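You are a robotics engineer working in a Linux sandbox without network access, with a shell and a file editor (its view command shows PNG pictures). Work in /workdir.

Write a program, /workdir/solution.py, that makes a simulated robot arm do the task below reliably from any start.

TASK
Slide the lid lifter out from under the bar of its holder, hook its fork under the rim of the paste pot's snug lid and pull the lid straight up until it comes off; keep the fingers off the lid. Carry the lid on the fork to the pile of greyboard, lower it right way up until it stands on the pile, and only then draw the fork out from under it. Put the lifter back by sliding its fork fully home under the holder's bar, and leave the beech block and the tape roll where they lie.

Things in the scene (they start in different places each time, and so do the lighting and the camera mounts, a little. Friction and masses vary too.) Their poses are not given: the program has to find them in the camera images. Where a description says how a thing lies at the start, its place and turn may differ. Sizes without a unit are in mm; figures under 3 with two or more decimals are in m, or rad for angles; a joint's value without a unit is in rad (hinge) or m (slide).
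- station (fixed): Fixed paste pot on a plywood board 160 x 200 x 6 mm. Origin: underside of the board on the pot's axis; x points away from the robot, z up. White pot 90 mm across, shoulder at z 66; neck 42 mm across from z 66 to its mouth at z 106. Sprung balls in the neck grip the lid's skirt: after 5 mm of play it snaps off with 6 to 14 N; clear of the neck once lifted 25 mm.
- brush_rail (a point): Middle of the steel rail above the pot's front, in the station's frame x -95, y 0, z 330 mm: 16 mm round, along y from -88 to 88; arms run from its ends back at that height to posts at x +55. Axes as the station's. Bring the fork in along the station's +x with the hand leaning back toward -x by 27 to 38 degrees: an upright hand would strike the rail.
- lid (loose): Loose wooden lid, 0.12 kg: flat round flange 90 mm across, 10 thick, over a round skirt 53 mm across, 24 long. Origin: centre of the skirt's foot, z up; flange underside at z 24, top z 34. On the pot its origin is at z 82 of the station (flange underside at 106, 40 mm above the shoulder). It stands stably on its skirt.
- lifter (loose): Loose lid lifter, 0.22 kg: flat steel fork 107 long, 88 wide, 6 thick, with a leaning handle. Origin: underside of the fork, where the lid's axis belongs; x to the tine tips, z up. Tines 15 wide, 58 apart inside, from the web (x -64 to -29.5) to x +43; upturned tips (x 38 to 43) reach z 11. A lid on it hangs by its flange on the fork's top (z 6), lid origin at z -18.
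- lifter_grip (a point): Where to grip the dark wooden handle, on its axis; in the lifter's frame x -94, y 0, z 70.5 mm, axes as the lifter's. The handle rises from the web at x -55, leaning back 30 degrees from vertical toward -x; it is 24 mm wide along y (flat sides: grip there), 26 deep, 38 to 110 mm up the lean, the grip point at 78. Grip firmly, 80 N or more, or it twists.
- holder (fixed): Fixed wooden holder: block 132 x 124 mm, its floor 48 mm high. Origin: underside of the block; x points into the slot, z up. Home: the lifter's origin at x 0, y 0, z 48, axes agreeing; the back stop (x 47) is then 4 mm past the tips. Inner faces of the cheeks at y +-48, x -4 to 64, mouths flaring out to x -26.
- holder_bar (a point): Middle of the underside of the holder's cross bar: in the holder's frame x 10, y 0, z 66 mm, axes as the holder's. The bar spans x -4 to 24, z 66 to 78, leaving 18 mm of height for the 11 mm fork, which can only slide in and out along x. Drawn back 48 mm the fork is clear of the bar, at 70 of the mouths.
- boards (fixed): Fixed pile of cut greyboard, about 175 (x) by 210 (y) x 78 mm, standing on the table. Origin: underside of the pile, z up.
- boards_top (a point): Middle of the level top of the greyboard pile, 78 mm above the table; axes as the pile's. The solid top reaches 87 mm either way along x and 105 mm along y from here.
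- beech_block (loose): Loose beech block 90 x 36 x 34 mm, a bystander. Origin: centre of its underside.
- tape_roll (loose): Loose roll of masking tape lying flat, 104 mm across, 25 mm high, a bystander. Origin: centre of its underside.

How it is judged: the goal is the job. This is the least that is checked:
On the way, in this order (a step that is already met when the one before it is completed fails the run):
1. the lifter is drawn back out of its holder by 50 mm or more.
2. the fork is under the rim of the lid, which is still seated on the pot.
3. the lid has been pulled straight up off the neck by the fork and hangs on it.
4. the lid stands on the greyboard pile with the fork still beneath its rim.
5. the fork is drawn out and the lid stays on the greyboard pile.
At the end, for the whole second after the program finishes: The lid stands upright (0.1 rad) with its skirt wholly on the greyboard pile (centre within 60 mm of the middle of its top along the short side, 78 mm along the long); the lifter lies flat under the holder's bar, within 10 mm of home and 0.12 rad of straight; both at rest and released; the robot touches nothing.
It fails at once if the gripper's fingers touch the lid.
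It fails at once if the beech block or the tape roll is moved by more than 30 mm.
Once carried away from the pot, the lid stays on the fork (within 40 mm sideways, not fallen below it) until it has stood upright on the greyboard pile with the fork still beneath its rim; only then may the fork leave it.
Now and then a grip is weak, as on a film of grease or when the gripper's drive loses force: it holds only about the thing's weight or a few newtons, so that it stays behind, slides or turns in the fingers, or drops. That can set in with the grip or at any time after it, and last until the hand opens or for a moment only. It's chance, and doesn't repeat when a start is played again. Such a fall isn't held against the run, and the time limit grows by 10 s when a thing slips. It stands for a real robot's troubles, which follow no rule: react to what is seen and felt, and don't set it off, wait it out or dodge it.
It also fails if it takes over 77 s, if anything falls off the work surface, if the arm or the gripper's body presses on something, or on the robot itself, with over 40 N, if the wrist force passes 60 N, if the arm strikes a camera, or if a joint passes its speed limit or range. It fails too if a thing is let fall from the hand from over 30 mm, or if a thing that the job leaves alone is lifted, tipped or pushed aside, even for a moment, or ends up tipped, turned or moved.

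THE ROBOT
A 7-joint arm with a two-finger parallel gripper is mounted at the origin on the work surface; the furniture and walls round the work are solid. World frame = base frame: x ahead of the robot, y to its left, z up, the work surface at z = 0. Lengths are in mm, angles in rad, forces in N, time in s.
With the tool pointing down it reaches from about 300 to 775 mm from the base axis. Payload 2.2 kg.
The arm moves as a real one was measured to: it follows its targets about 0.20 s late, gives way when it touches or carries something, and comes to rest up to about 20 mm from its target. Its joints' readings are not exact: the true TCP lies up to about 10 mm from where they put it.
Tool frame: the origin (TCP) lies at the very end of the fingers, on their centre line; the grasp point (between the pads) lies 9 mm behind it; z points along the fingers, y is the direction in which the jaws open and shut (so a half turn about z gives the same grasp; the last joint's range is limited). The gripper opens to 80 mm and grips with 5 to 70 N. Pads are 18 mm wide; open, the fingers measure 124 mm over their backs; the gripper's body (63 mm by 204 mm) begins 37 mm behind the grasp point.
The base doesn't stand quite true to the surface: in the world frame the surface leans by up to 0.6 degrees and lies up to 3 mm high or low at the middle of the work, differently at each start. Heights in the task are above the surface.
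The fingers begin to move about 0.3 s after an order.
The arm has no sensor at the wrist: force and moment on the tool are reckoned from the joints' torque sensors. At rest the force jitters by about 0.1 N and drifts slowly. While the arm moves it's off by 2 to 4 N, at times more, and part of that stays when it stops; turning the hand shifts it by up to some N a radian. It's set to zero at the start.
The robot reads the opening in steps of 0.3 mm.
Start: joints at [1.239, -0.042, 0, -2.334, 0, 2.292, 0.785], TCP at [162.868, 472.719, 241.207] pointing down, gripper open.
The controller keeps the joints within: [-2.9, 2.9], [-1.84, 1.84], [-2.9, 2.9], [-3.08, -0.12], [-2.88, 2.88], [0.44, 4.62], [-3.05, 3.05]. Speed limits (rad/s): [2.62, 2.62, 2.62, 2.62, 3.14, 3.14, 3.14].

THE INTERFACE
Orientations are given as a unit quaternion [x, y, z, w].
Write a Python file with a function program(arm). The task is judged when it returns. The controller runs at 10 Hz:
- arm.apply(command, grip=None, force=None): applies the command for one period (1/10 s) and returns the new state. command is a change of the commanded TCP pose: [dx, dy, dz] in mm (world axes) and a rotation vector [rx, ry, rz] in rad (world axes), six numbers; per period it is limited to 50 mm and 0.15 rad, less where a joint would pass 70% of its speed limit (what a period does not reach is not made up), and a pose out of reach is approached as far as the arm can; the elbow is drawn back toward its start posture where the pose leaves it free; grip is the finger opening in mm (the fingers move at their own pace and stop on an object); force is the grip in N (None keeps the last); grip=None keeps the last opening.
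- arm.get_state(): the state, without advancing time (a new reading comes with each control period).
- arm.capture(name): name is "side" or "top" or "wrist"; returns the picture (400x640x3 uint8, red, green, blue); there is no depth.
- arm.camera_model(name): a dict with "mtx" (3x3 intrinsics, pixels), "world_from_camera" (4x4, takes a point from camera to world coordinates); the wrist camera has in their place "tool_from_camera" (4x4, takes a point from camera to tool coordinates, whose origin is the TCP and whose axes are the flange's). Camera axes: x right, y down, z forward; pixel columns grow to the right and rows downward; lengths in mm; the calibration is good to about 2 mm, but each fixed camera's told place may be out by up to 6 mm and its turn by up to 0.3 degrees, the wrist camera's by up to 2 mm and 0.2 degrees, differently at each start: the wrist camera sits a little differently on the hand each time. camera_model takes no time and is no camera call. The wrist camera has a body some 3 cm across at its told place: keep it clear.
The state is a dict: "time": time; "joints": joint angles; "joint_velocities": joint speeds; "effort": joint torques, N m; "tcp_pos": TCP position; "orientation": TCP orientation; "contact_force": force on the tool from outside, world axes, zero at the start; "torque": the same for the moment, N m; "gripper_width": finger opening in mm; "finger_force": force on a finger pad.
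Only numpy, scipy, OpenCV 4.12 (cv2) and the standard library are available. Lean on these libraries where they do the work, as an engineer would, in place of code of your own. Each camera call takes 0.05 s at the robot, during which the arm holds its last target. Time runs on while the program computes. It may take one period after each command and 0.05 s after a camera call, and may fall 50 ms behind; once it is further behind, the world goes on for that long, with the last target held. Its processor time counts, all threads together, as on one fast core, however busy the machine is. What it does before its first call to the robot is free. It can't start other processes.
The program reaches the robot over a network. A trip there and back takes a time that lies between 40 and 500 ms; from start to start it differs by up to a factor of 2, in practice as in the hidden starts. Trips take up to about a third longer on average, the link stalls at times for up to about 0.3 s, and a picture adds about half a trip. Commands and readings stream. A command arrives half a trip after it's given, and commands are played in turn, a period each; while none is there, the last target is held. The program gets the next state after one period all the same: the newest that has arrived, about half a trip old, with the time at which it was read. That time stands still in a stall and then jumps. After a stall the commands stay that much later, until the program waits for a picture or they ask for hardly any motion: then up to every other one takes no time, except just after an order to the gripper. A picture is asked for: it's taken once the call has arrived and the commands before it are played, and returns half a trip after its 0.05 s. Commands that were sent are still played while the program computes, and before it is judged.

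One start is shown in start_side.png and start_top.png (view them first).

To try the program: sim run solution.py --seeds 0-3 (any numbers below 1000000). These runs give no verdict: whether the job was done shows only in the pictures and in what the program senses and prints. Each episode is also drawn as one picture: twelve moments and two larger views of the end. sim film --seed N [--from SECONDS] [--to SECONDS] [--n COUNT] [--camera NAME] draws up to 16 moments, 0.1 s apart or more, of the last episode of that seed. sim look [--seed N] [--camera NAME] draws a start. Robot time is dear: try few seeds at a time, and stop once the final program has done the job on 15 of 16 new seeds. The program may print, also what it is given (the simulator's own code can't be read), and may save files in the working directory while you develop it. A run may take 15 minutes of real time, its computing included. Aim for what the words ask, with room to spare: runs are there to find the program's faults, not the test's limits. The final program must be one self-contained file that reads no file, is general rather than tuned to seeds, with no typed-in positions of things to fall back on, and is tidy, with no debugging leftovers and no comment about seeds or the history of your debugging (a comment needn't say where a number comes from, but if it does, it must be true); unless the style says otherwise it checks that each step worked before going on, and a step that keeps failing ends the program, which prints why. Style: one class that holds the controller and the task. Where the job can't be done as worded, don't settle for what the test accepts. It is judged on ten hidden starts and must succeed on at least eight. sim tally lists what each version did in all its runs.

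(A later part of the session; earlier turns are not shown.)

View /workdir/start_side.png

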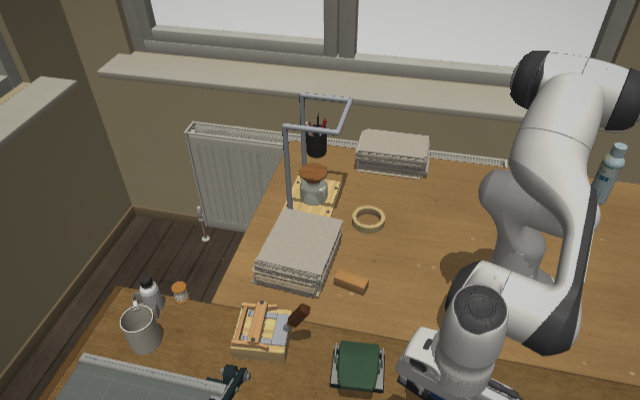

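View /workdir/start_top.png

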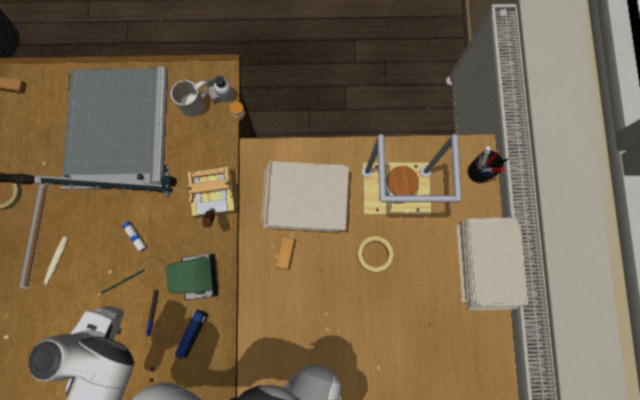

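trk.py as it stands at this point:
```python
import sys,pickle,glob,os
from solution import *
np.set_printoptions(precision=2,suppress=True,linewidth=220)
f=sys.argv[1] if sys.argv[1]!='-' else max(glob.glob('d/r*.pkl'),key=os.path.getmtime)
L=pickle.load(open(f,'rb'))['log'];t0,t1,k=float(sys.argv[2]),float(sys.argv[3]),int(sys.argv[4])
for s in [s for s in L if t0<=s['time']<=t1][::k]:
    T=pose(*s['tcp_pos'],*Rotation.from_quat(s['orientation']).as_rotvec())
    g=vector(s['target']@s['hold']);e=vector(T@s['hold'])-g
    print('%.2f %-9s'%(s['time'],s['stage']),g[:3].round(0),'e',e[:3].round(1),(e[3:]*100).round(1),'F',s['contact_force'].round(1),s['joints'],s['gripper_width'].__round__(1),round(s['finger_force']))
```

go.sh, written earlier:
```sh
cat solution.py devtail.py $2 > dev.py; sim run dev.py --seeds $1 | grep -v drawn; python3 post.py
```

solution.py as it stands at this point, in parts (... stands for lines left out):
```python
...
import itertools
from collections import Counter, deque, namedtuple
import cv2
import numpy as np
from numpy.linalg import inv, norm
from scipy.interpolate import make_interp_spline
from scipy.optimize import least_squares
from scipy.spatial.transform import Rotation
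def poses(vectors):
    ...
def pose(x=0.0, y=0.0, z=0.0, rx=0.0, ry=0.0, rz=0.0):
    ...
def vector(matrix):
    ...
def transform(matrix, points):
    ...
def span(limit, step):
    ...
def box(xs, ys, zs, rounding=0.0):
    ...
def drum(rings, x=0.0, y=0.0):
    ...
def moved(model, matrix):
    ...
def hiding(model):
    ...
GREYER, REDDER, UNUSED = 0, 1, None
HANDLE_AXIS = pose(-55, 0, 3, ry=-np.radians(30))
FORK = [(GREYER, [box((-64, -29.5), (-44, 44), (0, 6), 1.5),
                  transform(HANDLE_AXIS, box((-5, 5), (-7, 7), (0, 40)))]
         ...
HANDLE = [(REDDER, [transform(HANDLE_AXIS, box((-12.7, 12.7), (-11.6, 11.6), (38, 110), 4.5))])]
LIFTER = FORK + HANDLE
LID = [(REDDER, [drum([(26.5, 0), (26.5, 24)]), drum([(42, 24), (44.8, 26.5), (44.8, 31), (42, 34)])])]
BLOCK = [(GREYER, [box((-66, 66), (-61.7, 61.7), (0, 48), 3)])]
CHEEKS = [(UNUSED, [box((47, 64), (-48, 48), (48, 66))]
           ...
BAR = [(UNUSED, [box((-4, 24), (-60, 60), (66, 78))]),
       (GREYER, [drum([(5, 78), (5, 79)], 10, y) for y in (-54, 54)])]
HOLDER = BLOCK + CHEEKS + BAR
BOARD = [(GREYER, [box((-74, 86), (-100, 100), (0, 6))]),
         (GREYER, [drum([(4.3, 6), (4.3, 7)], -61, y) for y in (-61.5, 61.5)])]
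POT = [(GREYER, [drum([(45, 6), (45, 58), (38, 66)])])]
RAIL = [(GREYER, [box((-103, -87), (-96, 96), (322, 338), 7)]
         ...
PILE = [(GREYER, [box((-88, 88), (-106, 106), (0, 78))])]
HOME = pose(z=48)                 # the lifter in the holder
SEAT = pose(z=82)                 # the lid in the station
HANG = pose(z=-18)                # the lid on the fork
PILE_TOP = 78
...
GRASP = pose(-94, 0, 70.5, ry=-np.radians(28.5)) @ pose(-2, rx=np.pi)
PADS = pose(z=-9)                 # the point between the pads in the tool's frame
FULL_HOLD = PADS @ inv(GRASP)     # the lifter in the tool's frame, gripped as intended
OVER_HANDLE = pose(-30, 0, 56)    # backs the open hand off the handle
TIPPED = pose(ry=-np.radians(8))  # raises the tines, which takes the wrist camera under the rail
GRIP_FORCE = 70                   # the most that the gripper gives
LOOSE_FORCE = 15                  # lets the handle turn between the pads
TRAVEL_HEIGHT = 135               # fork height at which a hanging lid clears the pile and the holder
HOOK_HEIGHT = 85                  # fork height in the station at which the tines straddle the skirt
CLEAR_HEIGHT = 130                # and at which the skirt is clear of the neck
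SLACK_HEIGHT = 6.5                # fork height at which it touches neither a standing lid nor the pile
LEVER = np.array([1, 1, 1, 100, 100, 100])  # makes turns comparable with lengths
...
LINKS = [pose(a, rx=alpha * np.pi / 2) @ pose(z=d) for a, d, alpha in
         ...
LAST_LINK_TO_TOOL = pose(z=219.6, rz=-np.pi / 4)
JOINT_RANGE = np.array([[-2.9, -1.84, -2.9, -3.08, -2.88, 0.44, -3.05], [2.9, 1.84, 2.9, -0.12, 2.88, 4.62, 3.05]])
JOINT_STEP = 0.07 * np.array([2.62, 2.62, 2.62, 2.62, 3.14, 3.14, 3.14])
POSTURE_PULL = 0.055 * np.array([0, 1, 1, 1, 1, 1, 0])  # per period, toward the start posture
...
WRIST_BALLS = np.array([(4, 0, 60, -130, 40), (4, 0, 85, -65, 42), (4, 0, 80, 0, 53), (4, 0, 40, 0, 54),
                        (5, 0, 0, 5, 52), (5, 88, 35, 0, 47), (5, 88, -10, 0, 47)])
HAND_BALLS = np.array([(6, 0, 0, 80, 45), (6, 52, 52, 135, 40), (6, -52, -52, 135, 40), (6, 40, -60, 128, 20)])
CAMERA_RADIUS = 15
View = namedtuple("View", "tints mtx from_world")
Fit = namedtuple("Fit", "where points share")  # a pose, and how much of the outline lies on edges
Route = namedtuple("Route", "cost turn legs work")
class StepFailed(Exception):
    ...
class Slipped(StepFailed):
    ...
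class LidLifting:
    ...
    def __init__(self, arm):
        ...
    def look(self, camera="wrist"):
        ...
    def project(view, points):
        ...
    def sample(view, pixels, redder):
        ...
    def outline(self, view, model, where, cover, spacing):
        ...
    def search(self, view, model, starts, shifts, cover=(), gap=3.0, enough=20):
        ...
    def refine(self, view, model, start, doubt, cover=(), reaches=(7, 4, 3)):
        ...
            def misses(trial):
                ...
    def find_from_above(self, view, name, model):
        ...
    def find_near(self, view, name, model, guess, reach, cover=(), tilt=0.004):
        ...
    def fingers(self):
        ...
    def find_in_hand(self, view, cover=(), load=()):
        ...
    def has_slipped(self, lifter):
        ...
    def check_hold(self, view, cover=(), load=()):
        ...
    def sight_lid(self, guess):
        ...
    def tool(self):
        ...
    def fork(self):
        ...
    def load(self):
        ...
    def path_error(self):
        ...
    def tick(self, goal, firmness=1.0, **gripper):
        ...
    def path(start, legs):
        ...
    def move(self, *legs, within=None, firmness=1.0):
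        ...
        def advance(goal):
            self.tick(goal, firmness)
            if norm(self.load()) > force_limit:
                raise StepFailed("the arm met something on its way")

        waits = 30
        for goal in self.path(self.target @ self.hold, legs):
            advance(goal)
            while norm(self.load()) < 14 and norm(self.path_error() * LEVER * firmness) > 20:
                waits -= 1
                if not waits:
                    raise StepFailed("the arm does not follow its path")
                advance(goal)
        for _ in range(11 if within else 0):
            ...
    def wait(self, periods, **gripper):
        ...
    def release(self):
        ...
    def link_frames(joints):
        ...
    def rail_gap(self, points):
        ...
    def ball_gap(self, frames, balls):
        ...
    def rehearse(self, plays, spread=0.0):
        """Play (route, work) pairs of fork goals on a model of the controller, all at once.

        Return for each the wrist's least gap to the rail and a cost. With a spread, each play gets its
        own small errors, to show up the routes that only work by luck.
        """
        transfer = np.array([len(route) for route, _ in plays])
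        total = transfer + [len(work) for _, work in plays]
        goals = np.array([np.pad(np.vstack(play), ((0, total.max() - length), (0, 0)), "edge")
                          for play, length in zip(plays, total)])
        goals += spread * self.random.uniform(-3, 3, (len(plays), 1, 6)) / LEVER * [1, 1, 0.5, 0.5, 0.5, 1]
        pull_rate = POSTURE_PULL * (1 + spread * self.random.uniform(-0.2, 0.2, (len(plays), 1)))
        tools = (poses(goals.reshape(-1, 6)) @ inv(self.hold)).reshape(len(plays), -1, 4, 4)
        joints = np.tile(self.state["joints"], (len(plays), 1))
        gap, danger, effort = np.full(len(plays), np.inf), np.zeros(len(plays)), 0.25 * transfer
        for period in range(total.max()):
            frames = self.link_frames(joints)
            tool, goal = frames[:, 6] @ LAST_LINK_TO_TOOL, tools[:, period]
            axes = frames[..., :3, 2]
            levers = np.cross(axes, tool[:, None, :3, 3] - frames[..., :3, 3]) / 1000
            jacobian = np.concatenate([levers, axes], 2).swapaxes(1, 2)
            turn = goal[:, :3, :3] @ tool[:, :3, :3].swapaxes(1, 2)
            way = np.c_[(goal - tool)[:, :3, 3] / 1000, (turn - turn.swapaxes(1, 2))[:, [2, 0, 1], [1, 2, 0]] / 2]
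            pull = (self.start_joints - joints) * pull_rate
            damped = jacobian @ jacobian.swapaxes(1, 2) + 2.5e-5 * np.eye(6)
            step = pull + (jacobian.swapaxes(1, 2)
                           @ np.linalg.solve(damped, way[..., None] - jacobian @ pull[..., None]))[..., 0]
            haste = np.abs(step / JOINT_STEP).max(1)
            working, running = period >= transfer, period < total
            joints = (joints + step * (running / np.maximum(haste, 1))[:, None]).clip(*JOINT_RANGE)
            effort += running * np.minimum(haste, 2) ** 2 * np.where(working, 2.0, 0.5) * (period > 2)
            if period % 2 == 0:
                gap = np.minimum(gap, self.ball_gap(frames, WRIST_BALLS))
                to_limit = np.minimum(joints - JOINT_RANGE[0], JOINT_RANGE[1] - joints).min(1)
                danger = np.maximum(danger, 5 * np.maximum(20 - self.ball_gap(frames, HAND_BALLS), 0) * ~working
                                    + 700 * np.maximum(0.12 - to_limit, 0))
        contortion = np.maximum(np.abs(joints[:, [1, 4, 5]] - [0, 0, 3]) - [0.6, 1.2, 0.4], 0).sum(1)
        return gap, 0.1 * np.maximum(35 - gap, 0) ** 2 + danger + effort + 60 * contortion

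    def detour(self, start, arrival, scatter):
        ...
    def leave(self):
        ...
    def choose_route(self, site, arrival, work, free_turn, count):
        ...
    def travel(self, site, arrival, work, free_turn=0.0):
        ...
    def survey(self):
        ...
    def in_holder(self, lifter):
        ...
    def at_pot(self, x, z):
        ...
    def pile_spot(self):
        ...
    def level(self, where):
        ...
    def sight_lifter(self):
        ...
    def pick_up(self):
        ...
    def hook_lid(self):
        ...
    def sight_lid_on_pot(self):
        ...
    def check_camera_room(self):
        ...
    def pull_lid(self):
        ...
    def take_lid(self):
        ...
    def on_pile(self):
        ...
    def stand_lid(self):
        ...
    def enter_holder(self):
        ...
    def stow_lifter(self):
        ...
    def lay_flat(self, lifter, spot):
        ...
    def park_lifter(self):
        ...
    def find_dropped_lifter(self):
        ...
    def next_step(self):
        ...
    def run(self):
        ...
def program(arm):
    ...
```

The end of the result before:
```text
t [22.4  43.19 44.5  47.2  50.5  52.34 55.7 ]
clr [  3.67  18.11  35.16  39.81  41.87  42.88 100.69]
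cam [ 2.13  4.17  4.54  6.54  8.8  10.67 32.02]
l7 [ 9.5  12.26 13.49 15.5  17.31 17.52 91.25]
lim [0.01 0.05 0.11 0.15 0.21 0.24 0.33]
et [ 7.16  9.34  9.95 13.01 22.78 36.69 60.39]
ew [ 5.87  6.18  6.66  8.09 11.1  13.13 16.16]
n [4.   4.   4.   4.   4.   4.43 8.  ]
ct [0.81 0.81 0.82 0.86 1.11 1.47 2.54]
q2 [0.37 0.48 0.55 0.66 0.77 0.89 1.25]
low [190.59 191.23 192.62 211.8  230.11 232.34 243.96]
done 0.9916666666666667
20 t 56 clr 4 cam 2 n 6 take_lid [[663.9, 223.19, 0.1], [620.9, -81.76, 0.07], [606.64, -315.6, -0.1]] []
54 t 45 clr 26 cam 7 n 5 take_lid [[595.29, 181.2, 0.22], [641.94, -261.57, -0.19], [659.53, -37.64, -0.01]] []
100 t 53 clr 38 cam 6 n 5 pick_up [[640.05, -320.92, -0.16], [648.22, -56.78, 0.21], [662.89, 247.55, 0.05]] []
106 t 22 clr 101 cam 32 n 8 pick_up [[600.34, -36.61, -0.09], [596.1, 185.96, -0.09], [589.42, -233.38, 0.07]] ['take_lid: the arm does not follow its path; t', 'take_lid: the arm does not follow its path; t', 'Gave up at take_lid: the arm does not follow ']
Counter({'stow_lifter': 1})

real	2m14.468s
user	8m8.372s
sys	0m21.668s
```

```bash
cd /workdir && cat dbg.py; export OMP_NUM_THREADS=1 OPENBLAS_NUM_THREADS=1; python3 dbg.py 106 20 | cut -c1-200 | head -120
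```

```text
from fake import *
class G(F):
    def rehearse(s,r,*w):
        g,c=super().rehearse(r,*w);i=np.argmin(c)
        if not w: print(s.stage,len(r),round(s.arm.t,1),'q',s.state['joints'],'best',i,'gap',g[i].round(),'cost',c[i].round(),'good',(g>20).mean().round(2),(c<50).mean().round(2))
        else: print('      robust',np.sort(c.reshape(-1,4).mean(1))[:3].round())
        return g,c
for seed in map(int,sys.argv[1:]):
    r=np.random.default_rng(seed);P=layout(r);a=Arm(r);o=G(a);a.o=o;o.P=P;o.n=0;o.ct=0;print('SEED',seed,[vector(p)[[0,1,5]] for p in P]);o.run()
    if len(sys.argv)==2:
        for l in a.log[::3]: print(l[1],l[0],round(l[2],1))
SEED 106 [array([600.34, -36.61,  -0.09]), array([596.1 , 185.96,  -0.09]), array([ 589.42, -233.38,    0.07])]
travel_pick_up 128 0 q [ 1.24 -0.04  0.   -2.33  0.    2.29  0.79] best 69 gap 83.0 cost 33.0 good 1.0 0.02
      robust [35. 45. 50.]
travel_pick_up 1 5.6 q [-0.12  0.02 -0.1  -2.7  -0.9   3.22  1.56] best 0 gap 100.0 cost 48.0 good 1.0 1.0
travel_take_lid 128 11.9 q [-0.98 -0.02  0.7  -2.61 -2.09  3.25  2.73] best 57 gap 35.0 cost 141.0 good 0.01 0.0
      robust [135. 174. 185.]
travel_take_lid 320 11.9 q [-0.98 -0.02  0.7  -2.61 -2.09  3.25  2.73] best 263 gap 36.0 cost 145.0 good 0.01 0.0
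      robust [135. 188. 220.]
take_lid: the arm does not follow its path; trying again.
travel_take_lid 128 16.4 q [-1.61 -1.24  1.06 -2.59 -1.91  4.25  3.04] best 85 gap 35.0 cost 111.0 good 0.02 0.0
      robust [112. 178. 191.]
travel_take_lid 320 16.4 q [-1.61 -1.24  1.06 -2.59 -1.91  4.25  3.04] best 262 gap 35.0 cost 118.0 good 0.0 0.0
      robust [249. 256. 261.]
take_lid: the arm does not follow its path; trying again.
travel_take_lid 128 19.4 q [-1.61 -1.24  1.06 -2.58 -1.91  4.26  3.04] best 98 gap -4.0 cost 271.0 good 0.0 0.0
      robust [194. 216. 222.]
travel_take_lid 320 19.4 q [-1.61 -1.24  1.06 -2.58 -1.91  4.26  3.04] best 237 gap -4.0 cost 271.0 good 0.0 0.0
      robust [198. 199. 203.]
travel_take_lid 320 19.4 q [-1.61 -1.24  1.06 -2.58 -1.91  4.26  3.04] best 292 gap -4.0 cost 274.0 good 0.0 0.0
      robust [253. 264. 274.]
Gave up at take_lid: the arm does not follow its path.
SEED 20 [array([663.9 , 223.19,   0.1 ]), array([620.9 , -81.76,   0.07]), array([ 606.64, -315.6 ,   -0.1 ])]
travel_pick_up 128 0 q [ 1.24 -0.04  0.   -2.33  0.    2.29  0.79] best 56 gap 111.0 cost 13.0 good 1.0 0.93
      robust [13. 14. 14.]
travel_pick_up 1 4.1 q [ 0.6   0.22 -0.29 -2.4  -0.61  3.06  1.62] best 0 gap 111.0 cost 2.0 good 1.0 1.0
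travel_take_lid 128 9.7 q [ 1.43  0.21 -1.02 -2.6  -0.2   3.21  1.36] best 121 gap 37.0 cost 29.0 good 0.38 0.02
      robust [29. 92. 92.]
travel_take_lid 1 14.7 q [ 1.75  0.45 -1.97 -2.7   1.4   2.52 -0.81] best 0 gap 5.0 cost 95.0 good 0.0 0.0
travel_take_lid 128 14.7 q [ 1.75  0.45 -1.97 -2.7   1.4   2.52 -0.81] best 49 gap 38.0 cost 46.0 good 0.01 0.01
      robust [ 69.  92. 101.]
travel_take_lid 1 19.7 q [ 1.8   0.69 -1.85 -2.75  1.58  2.5  -0.54] best 0 gap 2.0 cost 122.0 good 0.0 0.0
travel_take_lid 128 19.7 q [ 1.8   0.69 -1.85 -2.75  1.58  2.5  -0.54] best 115 gap 5.0 cost 102.0 good 0.0 0.0
      robust [96. 97. 98.]
travel_take_lid 1 22.4 q [ 1.79  0.44 -2.   -2.71  1.41  2.57 -0.78] best 0 gap 5.0 cost 95.0 good 0.0 0.0
travel_stand_lid 128 33.0 q [-0.06 -0.19 -0.13 -2.75  1.14  2.94 -0.71] best 69 gap 47.0 cost 7.0 good 0.66 0.61
      robust [7. 8. 8.]
travel_stand_lid 1 36.0 q [-0.42  0.17 -0.18 -2.21  0.79  2.68 -0.48] best 0 gap 37.0 cost 1.0 good 1.0 1.0
travel_stow_lifter 128 43.4 q [-0.9   0.05  0.2  -2.47  0.97  2.76 -0.79] best 4 gap 140.0 cost 15.0 good 1.0 0.91
      robust [15. 15. 15.]
travel_stow_lifter 1 47.5 q [-1.43 -0.2   1.89 -2.58  0.06  3.11  1.16] best 0 gap 139.0 cost 2.0 good 1.0 1.0
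The lid stands on the pile and the lifter is home.
```

```bash
cd /workdir && cat > e.py <<'E'
exec(open('ed.py').read())
rep('''                danger = np.maximum(danger, 5 * np.maximum(20 - self.ball_gap(frames, HAND_BALLS), 0) * ~working
                                    + 700 * np.maximum(0.12 - to_limit, 0))''','''                danger = np.maximum(danger, 5 * np.maximum(20 - self.ball_gap(frames, HAND_BALLS), 0) * ~working
                                    + np.interp(to_limit, [0, 0.03, 0.12], [250, 65, 0]))''')
rep('''                if not waits:
''','''                if not waits:
                    self.target = self.tool()
                    self.recent_targets.extend([self.target] * 7)
''')
save()
E
python3 e.py; export OMP_NUM_THREADS=1 OPENBLAS_NUM_THREADS=1; python3 dbg.py 106 | cut -c1-200 | head -30; sh go.sh 3,8,9
```

```text
SEED 106 [array([600.34, -36.61,  -0.09]), array([596.1 , 185.96,  -0.09]), array([ 589.42, -233.38,    0.07])]
travel_pick_up 128 0 q [ 1.24 -0.04  0.   -2.33  0.    2.29  0.79] best 69 gap 83.0 cost 34.0 good 1.0 0.02
      robust [35. 45. 50.]
travel_pick_up 1 5.6 q [-0.12  0.02 -0.1  -2.7  -0.9   3.22  1.56] best 0 gap 100.0 cost 48.0 good 1.0 1.0
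travel_take_lid 128 11.9 q [-0.98 -0.02  0.7  -2.61 -2.09  3.25  2.73] best 57 gap 35.0 cost 307.0 good 0.01 0.0
      robust [178. 257. 268.]
travel_take_lid 320 11.9 q [-0.98 -0.02  0.7  -2.61 -2.09  3.25  2.73] best 263 gap 36.0 cost 311.0 good 0.01 0.0
      robust [301. 314. 361.]
travel_take_lid 320 11.9 q [-0.98 -0.02  0.7  -2.61 -2.09  3.25  2.73] best 169 gap 37.0 cost 61.0 good 0.01 0.0
      robust [ 64. 190. 235.]
travel_take_lid 1 15.0 q [-0.12 -0.18  0.51 -2.76 -0.99  2.99  2.2 ] best 0 gap 37.0 cost 5.0 good 1.0 1.0
travel_stand_lid 128 27.4 q [ 0.41 -0.17 -0.01 -2.73 -1.19  2.9   2.39] best 122 gap 154.0 cost 16.0 good 1.0 0.19
      robust [17. 20. 21.]
travel_stand_lid 1 31.9 q [ 1.24 -0.43 -1.82 -2.3   0.02  2.68 -0.26] best 0 gap 281.0 cost 1.0 good 1.0 1.0
travel_stow_lifter 128 39.3 q [ 0.87 -0.54 -1.71 -2.48 -0.14  2.73 -0.36] best 56 gap 101.0 cost 9.0 good 1.0 0.45
      robust [10. 10. 11.]
travel_stow_lifter 1 41.8 q [-0.1  -0.2   0.05 -2.93  0.02  3.21  0.79] best 0 gap 101.0 cost 1.0 good 1.0 1.0
The lid stands on the pile and the lifter is home.
travel_pick_up [ 1.24 -0.04  0.   -2.33  0.    2.29  0.79] 0.0
travel_pick_up [ 1.22 -0.06 -0.01 -2.34  0.    2.29  0.76] 2.1
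travel_pick_up [ 1.17 -0.1  -0.07 -2.36  0.    2.29  0.61] 2.2
travel_pick_up [ 1.1  -0.13 -0.15 -2.36  0.01  2.29  0.4 ] 1.4
travel_pick_up [ 1.04 -0.14 -0.23 -2.31  0.04  2.28  0.19] 2.5
travel_pick_up [ 0.97 -0.12 -0.28 -2.25  0.07  2.26  0.05] 3.4
travel_pick_up [ 0.94 -0.12 -0.27 -2.26  0.08  2.25  0.14] 5.3
travel_pick_up [ 0.9  -0.14 -0.23 -2.29  0.04  2.27  0.36] 2.4
travel_pick_up [ 0.87 -0.18 -0.2  -2.35  0.    2.29  0.56] 4.1
travel_pick_up [ 0.79 -0.27 -0.19 -2.46 -0.04  2.32  0.67] 2.2
travel_pick_up [ 0.69 -0.35 -0.22 -2.57 -0.08  2.34  0.73] 0.9
travel_pick_up [ 0.58 -0.42 -0.25 -2.66 -0.12  2.36  0.75] 0.8
seed 3: ran (62.78 s, 3.63 s of it while the program computed)
  peaks (forces smoothed over 0.04 s; joint_speed as a share of its limit): {'wrist_N': 12.95, 'joint_speed': 0.7}
  printed:
    d/re2dd25
    The lid stands on the pile and the lifter is home.
seed 8: ran (56.49 s, 2.62 s of it while the program computed)
  peaks (forces smoothed over 0.04 s; joint_speed as a share of its limit): {'wrist_N': 11.45, 'joint_speed': 0.59}
  printed:
    d/rcac4ba
    The lid stands on the pile and the lifter is home.
seed 9: ran (57.58 s, 2.67 s of it while the program computed)
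  peaks (forces smoothed over 0.04 s; joint_speed as a share of its limit): {'wrist_N': 10.28, 'joint_speed': 0.7}
  printed:
    d/r6f6eab
    The lid stands on the pile and the lifter is home.
3 run
d/r6f6eab arm 41 (pull_lid sph 7 q5 -0.04) link7 14 cam 11.8 (pull_lid 32.1) max|q3| 2.31 limit 0.11
d/rcac4ba arm 41 (pull_lid sph 7 q5 -0.20) link7 16 cam 5.1 (pull_lid 29.2) max|q3| 2.52 limit 0.15
d/re2dd25 arm 6 (hook_lid sph 3 q5 0.21) link7 10 cam 2.4 (hook_lid 16.7) max|q3| 2.75 limit 0.03
```

```bash
cd /workdir && cat d/re2dd25.txt | cut -c1-170; for f in rcac4ba r6f6eab; do grep -A30 STOW d/$f.txt; done; ls -t *.png | head; cat clr.py
```

```text
  0.0 SURVEY
  0.2 PICK_UP
  0.2    rehearse 128 gap 27 cost 56
  8.6   moved err [-18.6 -5.9 3.1 | 0.002 -0.015 -0.007] F [-0.7 -2.4 -2.8] q [-0.24 -2.35 -0.01  3.19]
  8.6    rehearse 1 gap 26 cost 10
  8.8    holder [637.8 -285.4 -0.1 | -0.001 -0.003 -0.201] d [9.9 6.1 -0.1 | -0.000 -0.003 0.026] q 0.86 in fork  
  8.8    lifter [636.7 -283.9 49.8 | -0.004 -0.019 -0.212] d [-1.3 1.2 1.9 | -0.002 -0.017 -0.011] q 0.98 in fork  
  8.8    holder [638.5 -285.1 0.6 | -0.004 -0.020 -0.190] d [0.6 0.4 0.7 | -0.000 -0.001 0.012] q 0.97 in fork  
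 11.4   moved err [-0.9 0.7 1.5 | 0.005 0.001 -0.003] F [-1.2 -2.4 -2.2] q [-0.45 -2.75  0.05  3.25]
 12.8    hold [-3.3 -0.4 -2.7 | -0.001 -0.011 -0.000] q 0.95
 12.8 HOOK_LID
 14.9   moved err [19.8 2.6 -22.9 | 0.015 -0.019 -0.004] F [-0.5 -3.1 -3.9] q [-0.34 -2.27  0.3   3.3 ]
 14.9    rehearse 128 gap 38 cost 87
 20.2   moved err [-1.9 -0.8 5.3 | 0.001 0.013 -0.018] F [-0.2 -2.1 -2.4] q [-0.39 -0.79 -0.09  3.16]
 20.2    rehearse 1 gap 38 cost 64
 20.4    hold [-3.6 -0.2 -3.0 | 0.001 -0.004 -0.000] q 0.98
 20.4    pot [580.5 -72.6 3.0 | -0.005 -0.023 0.050] d [-0.7 0.9 2.4 | -0.001 -0.003 0.009] q 0.84 in fork  
 22.3   moved err [-1.7 0.1 1.1 | 0.002 0.001 -0.002] F [ 0.5 -1.4 -1.9] q [-0.27 -1.61  0.05  3.33]
 22.6    lid [576.7 -73.2 85.3 | -0.005 -0.023 0.055] d [-2.0 -0.9 0.4 | 0.000 -0.000 0.005] q 1.00 in fork [56.0 -0.5 -3.4 | -0.000 -0.002 -0.119] z/st 82.4
 22.6    hold [-3.2 -0.3 -2.8 | 0.000 -0.013 0.000] q 0.99
 24.9   moved err [-0.7 -1.4 0.6 | -0.005 -0.005 -0.004] F [-0.6 -1.9 -3.7] q [-0.29 -1.95  0.31  3.32]
 25.1    lid [576.7 -72.9 84.2 | -0.005 -0.025 0.045] d [-0.0 0.3 -1.1 | 0.000 -0.002 -0.006] q 1.00 in fork [0.5 1.6 -4.3 | 0.003 0.003 -0.127] z/st 80.9
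 25.1    hold [-4.1 -0.0 -2.0 | 0.003 0.001 0.001] q 1.00
 25.1 PULL_LID
 26.4   moved err [1.5 2.2 -9.6 | 0.014 -0.008 0.016] F [ 0.8 -2.2 -7.6] q [-0.25 -1.72  0.33  3.22]
 27.6    lid [577.0 -74.1 106.7 | -0.011 -0.021 0.195] d [1.0 -2.3 4.7 | -0.001 -0.001 0.014] q 1.00 in fork [-0.4 0.3 -18.6 | 0.004 0.005 0.021] z/st 104.5
 27.6    hold [-4.0 -0.0 -2.4 | 0.001 -0.002 -0.004] q 0.98
 28.9   moved err [0.4 -1.0 -1.4 | -0.007 0.000 -0.002] F [ 0.3 -2.9 -6.2] q [-0.19 -1.39  0.33  3.16]
 29.1    lid [576.3 -73.3 112.5 | -0.013 -0.023 0.161] d [-0.1 0.5 -0.3 | 0.000 -0.000 -0.013] q 1.00 in fork [0.1 0.3 -18.8 | -0.000 -0.001 -0.013] z/st 110.3
 29.1    hold [-4.0 -0.1 -2.5 | 0.001 -0.002 -0.004] q 0.98
 30.4   moved err [-1.2 0.3 -1.2 | 0.003 0.045 -0.008] F [ 0.8 -3.1 -4.9] q [-0.32 -1.57  0.29  3.35]
 30.4 STAND_LID
 32.2   moved err [22.3 0.2 0.9 | -0.006 -0.049 0.008] F [ 0.1 -0.7 -6. ] q [-0.4  -0.9   0.23  3.25]
 32.2    rehearse 128 gap 78 cost 67
 36.9   moved err [-3.6 1.8 3.7 | 0.022 0.010 -0.018] F [-0.7 -3.9 -4.2] q [-0.17  1.74 -0.42  2.89]
 36.9    rehearse 1 gap 134 cost 4
 37.3    lid [607.8 199.4 149.9 | 0.020 -0.014 -0.197] d [0.8 5.3 0.6 | 0.000 -0.001 -0.003] q 1.00 in fork [0.3 0.2 -19.0 | -0.000 -0.003 -0.017] z/st 148.2
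 37.3    hold [-4.3 0.1 -2.2 | 0.003 -0.001 -0.000] q 0.95
 39.8   moved err [-0.5 -0.0 2.5 | 0.000 -0.002 -0.001] F [-0.9 -2.7 -0.9] q [-0.41  2.16 -0.07  3.1 ]
 40.1    lid [609.8 189.6 79.8 | 0.002 -0.026 -0.193] d [-0.1 -1.8 -2.2 | 0.000 -0.001 -0.014] q 1.00 in fork [-0.2 -1.3 -10.4 | 0.001 -0.001 -0.014] z/st 78.0
 40.1    hold [-3.9 -0.2 -2.6 | 0.001 -0.001 -0.001] q 0.98
 41.1   moved err [0.9 0.3 1.5 | -0.002 -0.004 -0.001] F [-1.9 -2.8 -1.5] q [-0.42  2.18 -0.06  3.12]
 41.3    lid [609.7 189.7 80.3 | -0.002 -0.026 -0.193] d [-1.1 -0.2 2.4 | 0.001 -0.001 -0.013] q 1.00 in fork [-1.1 -0.3 -7.6 | 0.001 -0.001 -0.014] z/st 78.5
 41.3    hold [-3.8 -0.2 -2.8 | 0.001 -0.002 -0.001] q 0.98
 43.7   moved err [4.0 -0.5 0.9 | -0.001 -0.009 -0.004] F [-1.3 -3.3 -3.7] q [-0.41  1.96 -0.08  3.15]
 44.0    lid [609.1 191.1 80.3 | -0.002 -0.026 -0.188] d [-0.8 1.3 0.1 | 0.000 0.000 0.005] q 1.00 in fork [53.3 1.2 -7.5 | -0.001 0.001 -0.008] z/st 78.5
 44.0 STOW_LIFTER
 45.4   moved err [10.2 1.8 -13.9 | 0.017 -0.016 -0.002] F [ 0.3 -1.9 -4.8] q [-0.39  1.46 -0.11  3.08]
 45.4    rehearse 128 gap -11 cost 245
 45.4    rehearse 320 gap -9 cost 228
 45.4    rehearse 320 gap 37 cost 105
 52.1   moved err [3.5 -5.9 -0.1 | -0.002 0.003 -0.013] F [ 0.  -2.8 -3.7] q [ 0.31 -0.32 -2.24  3.57]
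 52.1    rehearse 1 gap 39 cost 62
 52.4    hold [-3.3 -0.3 -3.2 | -0.000 -0.007 -0.001] q 0.98
 52.4    holder [630.7 -280.0 -0.2 | -0.004 -0.020 -0.200] d [-8.7 3.5 -0.6 | -0.000 0.000 -0.010] q 0.95 in fork  
 54.9   moved err [4.3 -0.5 2.7 | 0.005 -0.012 0.003] F [-0.8 -3.9  2. ] q [ 0.39  0.02 -1.17  3.42]
 57.8   moved err [0.2 -2.7 6.7 | -0.008 -0.012 -0.006] F [-1.6 -2.6  9.6] q [ 0.46  0.32 -0.47  3.29]
 58.0    hold [-3.6 -0.3 -2.8 | 0.004 -0.001 0.002] q 0.88
 58.0    holder [633.0 -285.4 6.1 | -0.005 -0.024 -0.197] d [3.4 -4.9 6.2 | -0.000 -0.004 0.003] q 0.79 in fork  
 61.0   moved err [4.1 1.8 -1.3 | 0.005 -0.001 0.004] F [-0.5 -3.2 -0. ] q [ 0.31  0.68 -0.19  3.2 ]
 61.2    holder [632.5 -287.7 4.7 | -0.006 -0.028 -0.198] d [-0.1 -2.3 -1.4 | -0.001 -0.004 -0.001] q 0.96 in fork  
 61.2    lifter [634.0 -284.1 53.7 | -0.008 -0.027 -0.198] d [6.3 1.1 -0.4 | 0.001 0.015 0.009] q 1.00 in fork  
 61.2    holder [632.5 -287.7 4.7 | -0.008 -0.028 -0.199] d [0.0 -0.1 -0.0 | -0.000 -0.001 -0.001] q 0.97 in fork  
 61.2 END True
 42.8 STOW_LIFTER
 44.2   moved err [14.9 2.4 -26.9 | 0.014 0.003 -0.011] F [-2.  10.9 -6.2] q [-0.05 -0.08 -1.41  3.03]
 44.2    rehearse 128 gap 146 cost 11
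 46.7   moved err [-5.3 2.2 1.6 | -0.010 0.013 -0.000] F [-0.8  9.2 -4.6] q [-0.27 -1.55 -0.17  3.09]
 46.7    rehearse 1 gap 239 cost 3
 46.9    hold [-1.2 -1.0 0.7 | -0.001 -0.012 -0.001] q 0.99
 46.9    holder [613.2 -274.3 2.5 | -0.019 -0.010 -0.080] d [1.4 1.3 -3.3 | -0.000 -0.002 -0.002] q 0.90 in fork  
 49.4   moved err [-0.5 -1.0 1.4 | 0.002 -0.001 0.002] F [-3.4  8.1 -5.6] q [-0.4  -2.27  0.23  3.31]
 52.3   moved err [2.5 -2.7 0.9 | -0.003 -0.004 -0.002] F [-10.6  10.1   3.2] q [-0.45 -2.52  0.35  3.25]
 52.5    hold [-1.6 -0.9 1.3 | 0.004 -0.011 -0.000] q 0.98
 52.5    holder [610.7 -272.6 2.4 | -0.019 -0.016 -0.074] d [-2.6 1.4 -0.1 | -0.001 -0.007 0.006] q 0.97 in fork  
 54.7   moved err [3.9 -0.9 -5.3 | 0.004 -0.005 0.000] F [-2.   8.  -3.6] q [-0.3  -2.22  0.27  3.16]
 55.0    holder [610.7 -272.0 2.1 | -0.018 -0.019 -0.074] d [-0.1 0.6 -0.3 | 0.001 -0.002 0.000] q 1.00 in fork  
 55.0    lifter [611.5 -274.6 50.9 | -0.011 -0.012 -0.082] d [-0.4 0.2 -0.1 | 0.006 0.004 -0.003] q 0.99 in fork  
 55.0    holder [610.6 -271.7 1.9 | -0.011 -0.013 -0.072] d [-0.1 0.3 -0.2 | -0.000 -0.001 0.002] q 1.00 in fork  
 55.0 END True
 45.1 STOW_LIFTER
 46.6   moved err [10.8 2.3 -14.6 | 0.013 -0.009 -0.009] F [-3.3 -2.  -1.4] q [-0.   -0.03 -1.15  2.75]
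 46.6    rehearse 128 gap 102 cost 12
 49.4   moved err [3.0 2.9 1.8 | 0.001 0.003 0.011] F [-4.  -1.9 -4.8] q [-0.36 -1.3  -0.61  3.16]
 49.4    rehearse 1 gap 102 cost 5
 49.7    hold [0.5 0.7 -4.7 | 0.006 -0.017 -0.016] q 0.91
 49.7    holder [591.4 -53.0 3.9 | -0.014 -0.017 0.248] d [1.6 0.2 0.4 | 0.000 -0.001 -0.002] q 0.98 in fork  
 51.7   moved err [-1.1 -0.3 1.3 | -0.002 0.004 0.004] F [-3.5 -3.2 -3.1] q [-0.35 -2.05  0.04  3.44]
 53.6   moved err [-0.4 -0.6 1.4 | -0.005 -0.011 -0.002] F [-3.6 -2.7 -5.2] q [-0.44 -2.15  0.46  3.43]
 53.8    hold [-0.5 1.2 -4.2 | 0.011 -0.008 -0.014] q 0.91
 53.8    holder [589.4 -51.4 2.7 | -0.012 -0.019 0.254] d [-1.6 2.1 -1.1 | 0.001 -0.002 0.005] q 0.99 in fork  
 55.9   moved err [4.2 -2.7 -0.8 | 0.003 -0.014 0.007] F [-2.6 -4.8 -1.7] q [-0.29 -1.62  0.53  3.27]
 56.1    holder [586.0 -51.4 2.1 | -0.013 -0.019 0.254] d [-3.3 0.9 -0.5 | -0.001 0.001 0.000] q 1.00 in fork  
 56.1    lifter [586.5 -53.8 49.3 | -0.015 -0.005 0.246] d [0.5 -0.5 -2.8 | -0.001 0.028 -0.001] q 0.91 in fork  
 56.1    holder [585.8 -51.4 1.3 | -0.015 -0.005 0.255] d [-0.2 -0.0 -0.8 | -0.000 -0.001 0.000] q 1.00 in fork  
 56.1 END True
a.png
m.png
b.png
start_side.png
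start_top.png
from ks import *
import pickle,sys,glob
from solution import transform
rail=np.vstack([np.linspace([-95,-88,330],[-95,88,330],60),np.linspace([-95,-88,330],[55,-88,330],30),np.linspace([-95,88,330],[55,88,330],30)])
def report(f):
    d=pickle.load(open(f,'rb'));L=d['log'];Q=np.array([s['joints'] for s in L]);E,J,Ts=bfk(Q);st=[s['station'] for s in L if s['station'] is not None][-1]
    cam=[p for p in d['pics'] if p['cam']=='wrist'][0]['model']['tool_from_camera'][:,3]
    c=np.stack([(inv(st)@Ts[:,f]@np.r_[x,1])[:,:3] for f,x,_ in SPH]+[(inv(st)@E@cam)[:,:3]],1);rr=np.array([s[2] for s in SPH]+[15])
    C=norm(c[:,:,None]-rail,axis=3).min(2)-rr-8
    a=C[:,:8].min(1).argmin();b=C[:,-1].argmin()
    return 'arm %.0f (%s sph %d q5 %.2f) link7 %.0f cam %.1f (%s %.1f) max|q3| %.2f limit %.2f'%(C[a,:8].min(),L[a]['stage'],C[a,:8].argmin(),Q[a,4],C[:,8].min(),C[b,-1],L[b]['stage'],L[b]['time'],abs(Q[:,2]).max(),np.minimum(Q-LO,HI-Q).min())
if __name__=='__main__':
  for f in sys.argv[1:] or sorted(glob.glob('d/r*.pkl')): print(f,report(f))
```

```bash
cd /workdir && python3 trk.py d/re2dd25.pkl 14.5 20.4 2; sim film --seed 3 2>&1 | tail -3
```

```text
14.53 hook_lid  [ 555. -269.   70.] e [ 25.3  -3.9 -19.7] [ 1.3 -0.6 -0.5] F [-1.6 -1.8 -3.6] [ 1.99 -0.43 -2.47 -2.5   0.28  3.35  0.11] 23.7 70
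14.73 hook_lid  [ 550. -268.   92.] e [ 21.7  -1.7 -29.9] [ 1.5 -1.2 -0.7] F [-2.  -2.  -4.3] [ 1.91 -0.39 -2.38 -2.54  0.29  3.34  0.1 ] 23.7 70
14.93 hook_lid  [ 548. -268.  105.] e [ 20.1  -1.3 -21. ] [ 1.3 -2.  -0.3] F [-0.5 -3.1 -3.9] [ 1.79 -0.34 -2.27 -2.56  0.3   3.3   0.1 ] 23.7 70
15.38 hook_lid  [ 546. -267.  108.] e [ 5.3 -1.  -7.9] [-0.8 -0.5  0.3] F [ 0.1 -3.1 -2.6] [ 1.64 -0.25 -2.13 -2.61  0.31  3.25  0.1 ] 23.7 70
15.58 hook_lid  [ 526. -264.  120.] e [ 21.5   0.7 -17.3] [ 0.  -4.2 -1.9] F [ 0.1 -2.6 -4.8] [ 1.57 -0.24 -2.05 -2.62  0.31  3.24  0.1 ] 23.7 70
15.78 hook_lid  [ 489. -258.  143.] e [ 52.4  -2.7 -23.4] [  1.1 -11.3  -6.2] F [ 2.3 -3.5 -2.6] [ 1.3  -0.21 -1.8  -2.64  0.31  3.17  0.09] 23.7 70
15.96 hook_lid  [ 452. -250.  165.] e [ 78.  -11.2 -34.2] [  0.9 -17.   -9.7] F [ 0.7 -3.4 -1. ] [ 0.98 -0.18 -1.5  -2.65  0.31  3.1   0.08] 23.7 70
16.17 hook_lid  [ 436. -227.  178.] e [ 75.8 -30.  -44.9] [ -0.9 -15.6  -2.6] F [-0.5 -3.3 -2.8] [ 0.62 -0.17 -1.16 -2.67  0.21  3.01  0.13] 23.7 70
16.38 hook_lid  [ 439. -189.  181.] e [ 54.9 -54.2 -47.3] [-3.  -9.6  6.4] F [-1.2 -5.2 -3.4] [ 0.25 -0.19 -0.81 -2.72  0.01  2.95  0.36] 23.7 70
16.57 hook_lid  [ 442. -169.  182.] e [ 52.8 -40.  -44.9] [-2.8 -8.2  4.1] F [-0.1 -4.  -4.6] [ 0.02 -0.22 -0.5  -2.77 -0.14  2.95  0.68] 23.7 70
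16.78 hook_lid  [ 442. -169.  182.] e [ 52.  -11.2 -42.7] [-2.1 -7.   0.4] F [-0.6 -2.  -4.2] [-0.08 -0.25 -0.33 -2.79 -0.2   2.93  0.84] 23.7 70
16.98 hook_lid  [ 442. -169.  182.] e [ 37.7 -19.8 -35.4] [-1.3 -2.9 -0. ] F [-0.8 -2.5 -3.3] [-0.09 -0.3  -0.34 -2.78 -0.19  2.82  0.81] 23.7 70
17.17 hook_lid  [ 442. -169.  182.] e [ 31.3 -15.1 -21.7] [-1.  -1.5 -0.3] F [ 1.4 -1.6 -3.5] [-0.12 -0.35 -0.31 -2.78 -0.19  2.75  0.82] 23.7 70
17.38 hook_lid  [ 442. -169.  182.] e [ 23.2 -11.7  -9.5] [-0.4 -1.2 -0.6] F [-1.7 -1.8 -2.5] [-0.13 -0.41 -0.29 -2.79 -0.19  2.7   0.82] 23.7 70
17.57 hook_lid  [ 442. -169.  182.] e [13.6 -4.  -1.9] [-0.1 -0.5 -0.2] F [ 0.5 -2.3 -3.9] [-0.15 -0.47 -0.26 -2.81 -0.18  2.65  0.82] 23.7 70
17.78 hook_lid  [ 445. -149.  183.] e [  0.9 -19.8  -0.1] [-0.7 -0.1  6.4] F [ 0.5 -2.4 -4.1] [-0.17 -0.51 -0.24 -2.84 -0.18  2.63  0.82] 23.7 70
17.98 hook_lid  [ 448. -117.  184.] e [ -4.1 -38.9  -0.6] [-0.8  0.3 10.2] F [-0.9 -4.7 -3.4] [-0.19 -0.54 -0.18 -2.86 -0.16  2.63  0.89] 23.7 70
18.18 hook_lid  [ 444. -103.  185.] e [  5.3 -14.9  -0.2] [-0.4  0.3 -2.3] F [ 1.6 -3.5 -3.3] [-0.19 -0.55 -0.03 -2.87 -0.15  2.63  1.07] 23.7 70
18.38 hook_lid  [437. -96. 186.] e [ 8.9 -8.6 -1.4] [  0.1   0.5 -12.9] F [ 2.1 -3.7 -2.6] [-0.18 -0.58 -0.01 -2.89 -0.14  2.62  1.09] 23.7 70
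18.57 hook_lid  [435. -91. 182.] e [  3.4 -10.4   2.9] [  0.4   2.1 -17.2] F [ 0.3 -2.7 -4.3] [-0.16 -0.62 -0.05 -2.93 -0.14  2.62  0.99] 23.7 70
18.77 hook_lid  [444. -90. 166.] e [-13.3  -7.3  17.2] [  1.    6.7 -16.5] F [-0.2 -2.1 -3.8] [-0.12 -0.66 -0.14 -2.96 -0.14  2.63  0.85] 23.7 70
18.98 hook_lid  [458. -90. 145.] e [-22.8  -1.6  31. ] [  2.1   7.9 -14.9] F [-0.4 -3.2 -3.1] [-0.07 -0.65 -0.26 -3.01 -0.14  2.74  0.69] 23.7 70
19.16 hook_lid  [469. -91. 128.] e [-23.7   5.1  33.3] [  3.4   6.3 -12.8] F [-0.6 -3.5 -4.2] [ 0.03 -0.59 -0.41 -3.04 -0.13  2.91  0.53] 23.7 70
19.38 hook_lid  [472. -91. 124.] e [-16.9   9.8  16.3] [ 4.2  3.1 -6.1] F [-0.9 -3.7 -3.6] [ 0.22 -0.49 -0.64 -3.05 -0.1   3.07  0.36] 23.7 70
19.57 hook_lid  [472. -91. 124.] e [-13.6   8.8   4. ] [ 2.6  3.7 -3.4] F [ 0.6 -2.3 -3.7] [ 0.29 -0.43 -0.71 -3.03 -0.09  3.11  0.31] 23.7 70
19.77 hook_lid  [472. -91. 124.] e [-8.5  2.2  3.8] [ 0.9  3.8 -3.7] F [ 0.7 -2.8 -3.2] [ 0.29 -0.4  -0.71 -3.02 -0.09  3.12  0.31] 23.7 70
19.96 hook_lid  [472. -91. 124.] e [-4.5 -1.3  6.6] [-0.1  2.9 -3.4] F [ 0.6  0.1 -2. ] [ 0.3  -0.4  -0.72 -3.01 -0.09  3.13  0.3 ] 23.7 70
20.17 hook_lid  [472. -91. 124.] e [-1.8 -1.   5.3] [-0.   1.3 -1.8] F [-0.2 -2.1 -2.4] [ 0.36 -0.39 -0.79 -3.01 -0.09  3.16  0.27] 23.7 70
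picture: /workdir/pics/part_2_3.png
```

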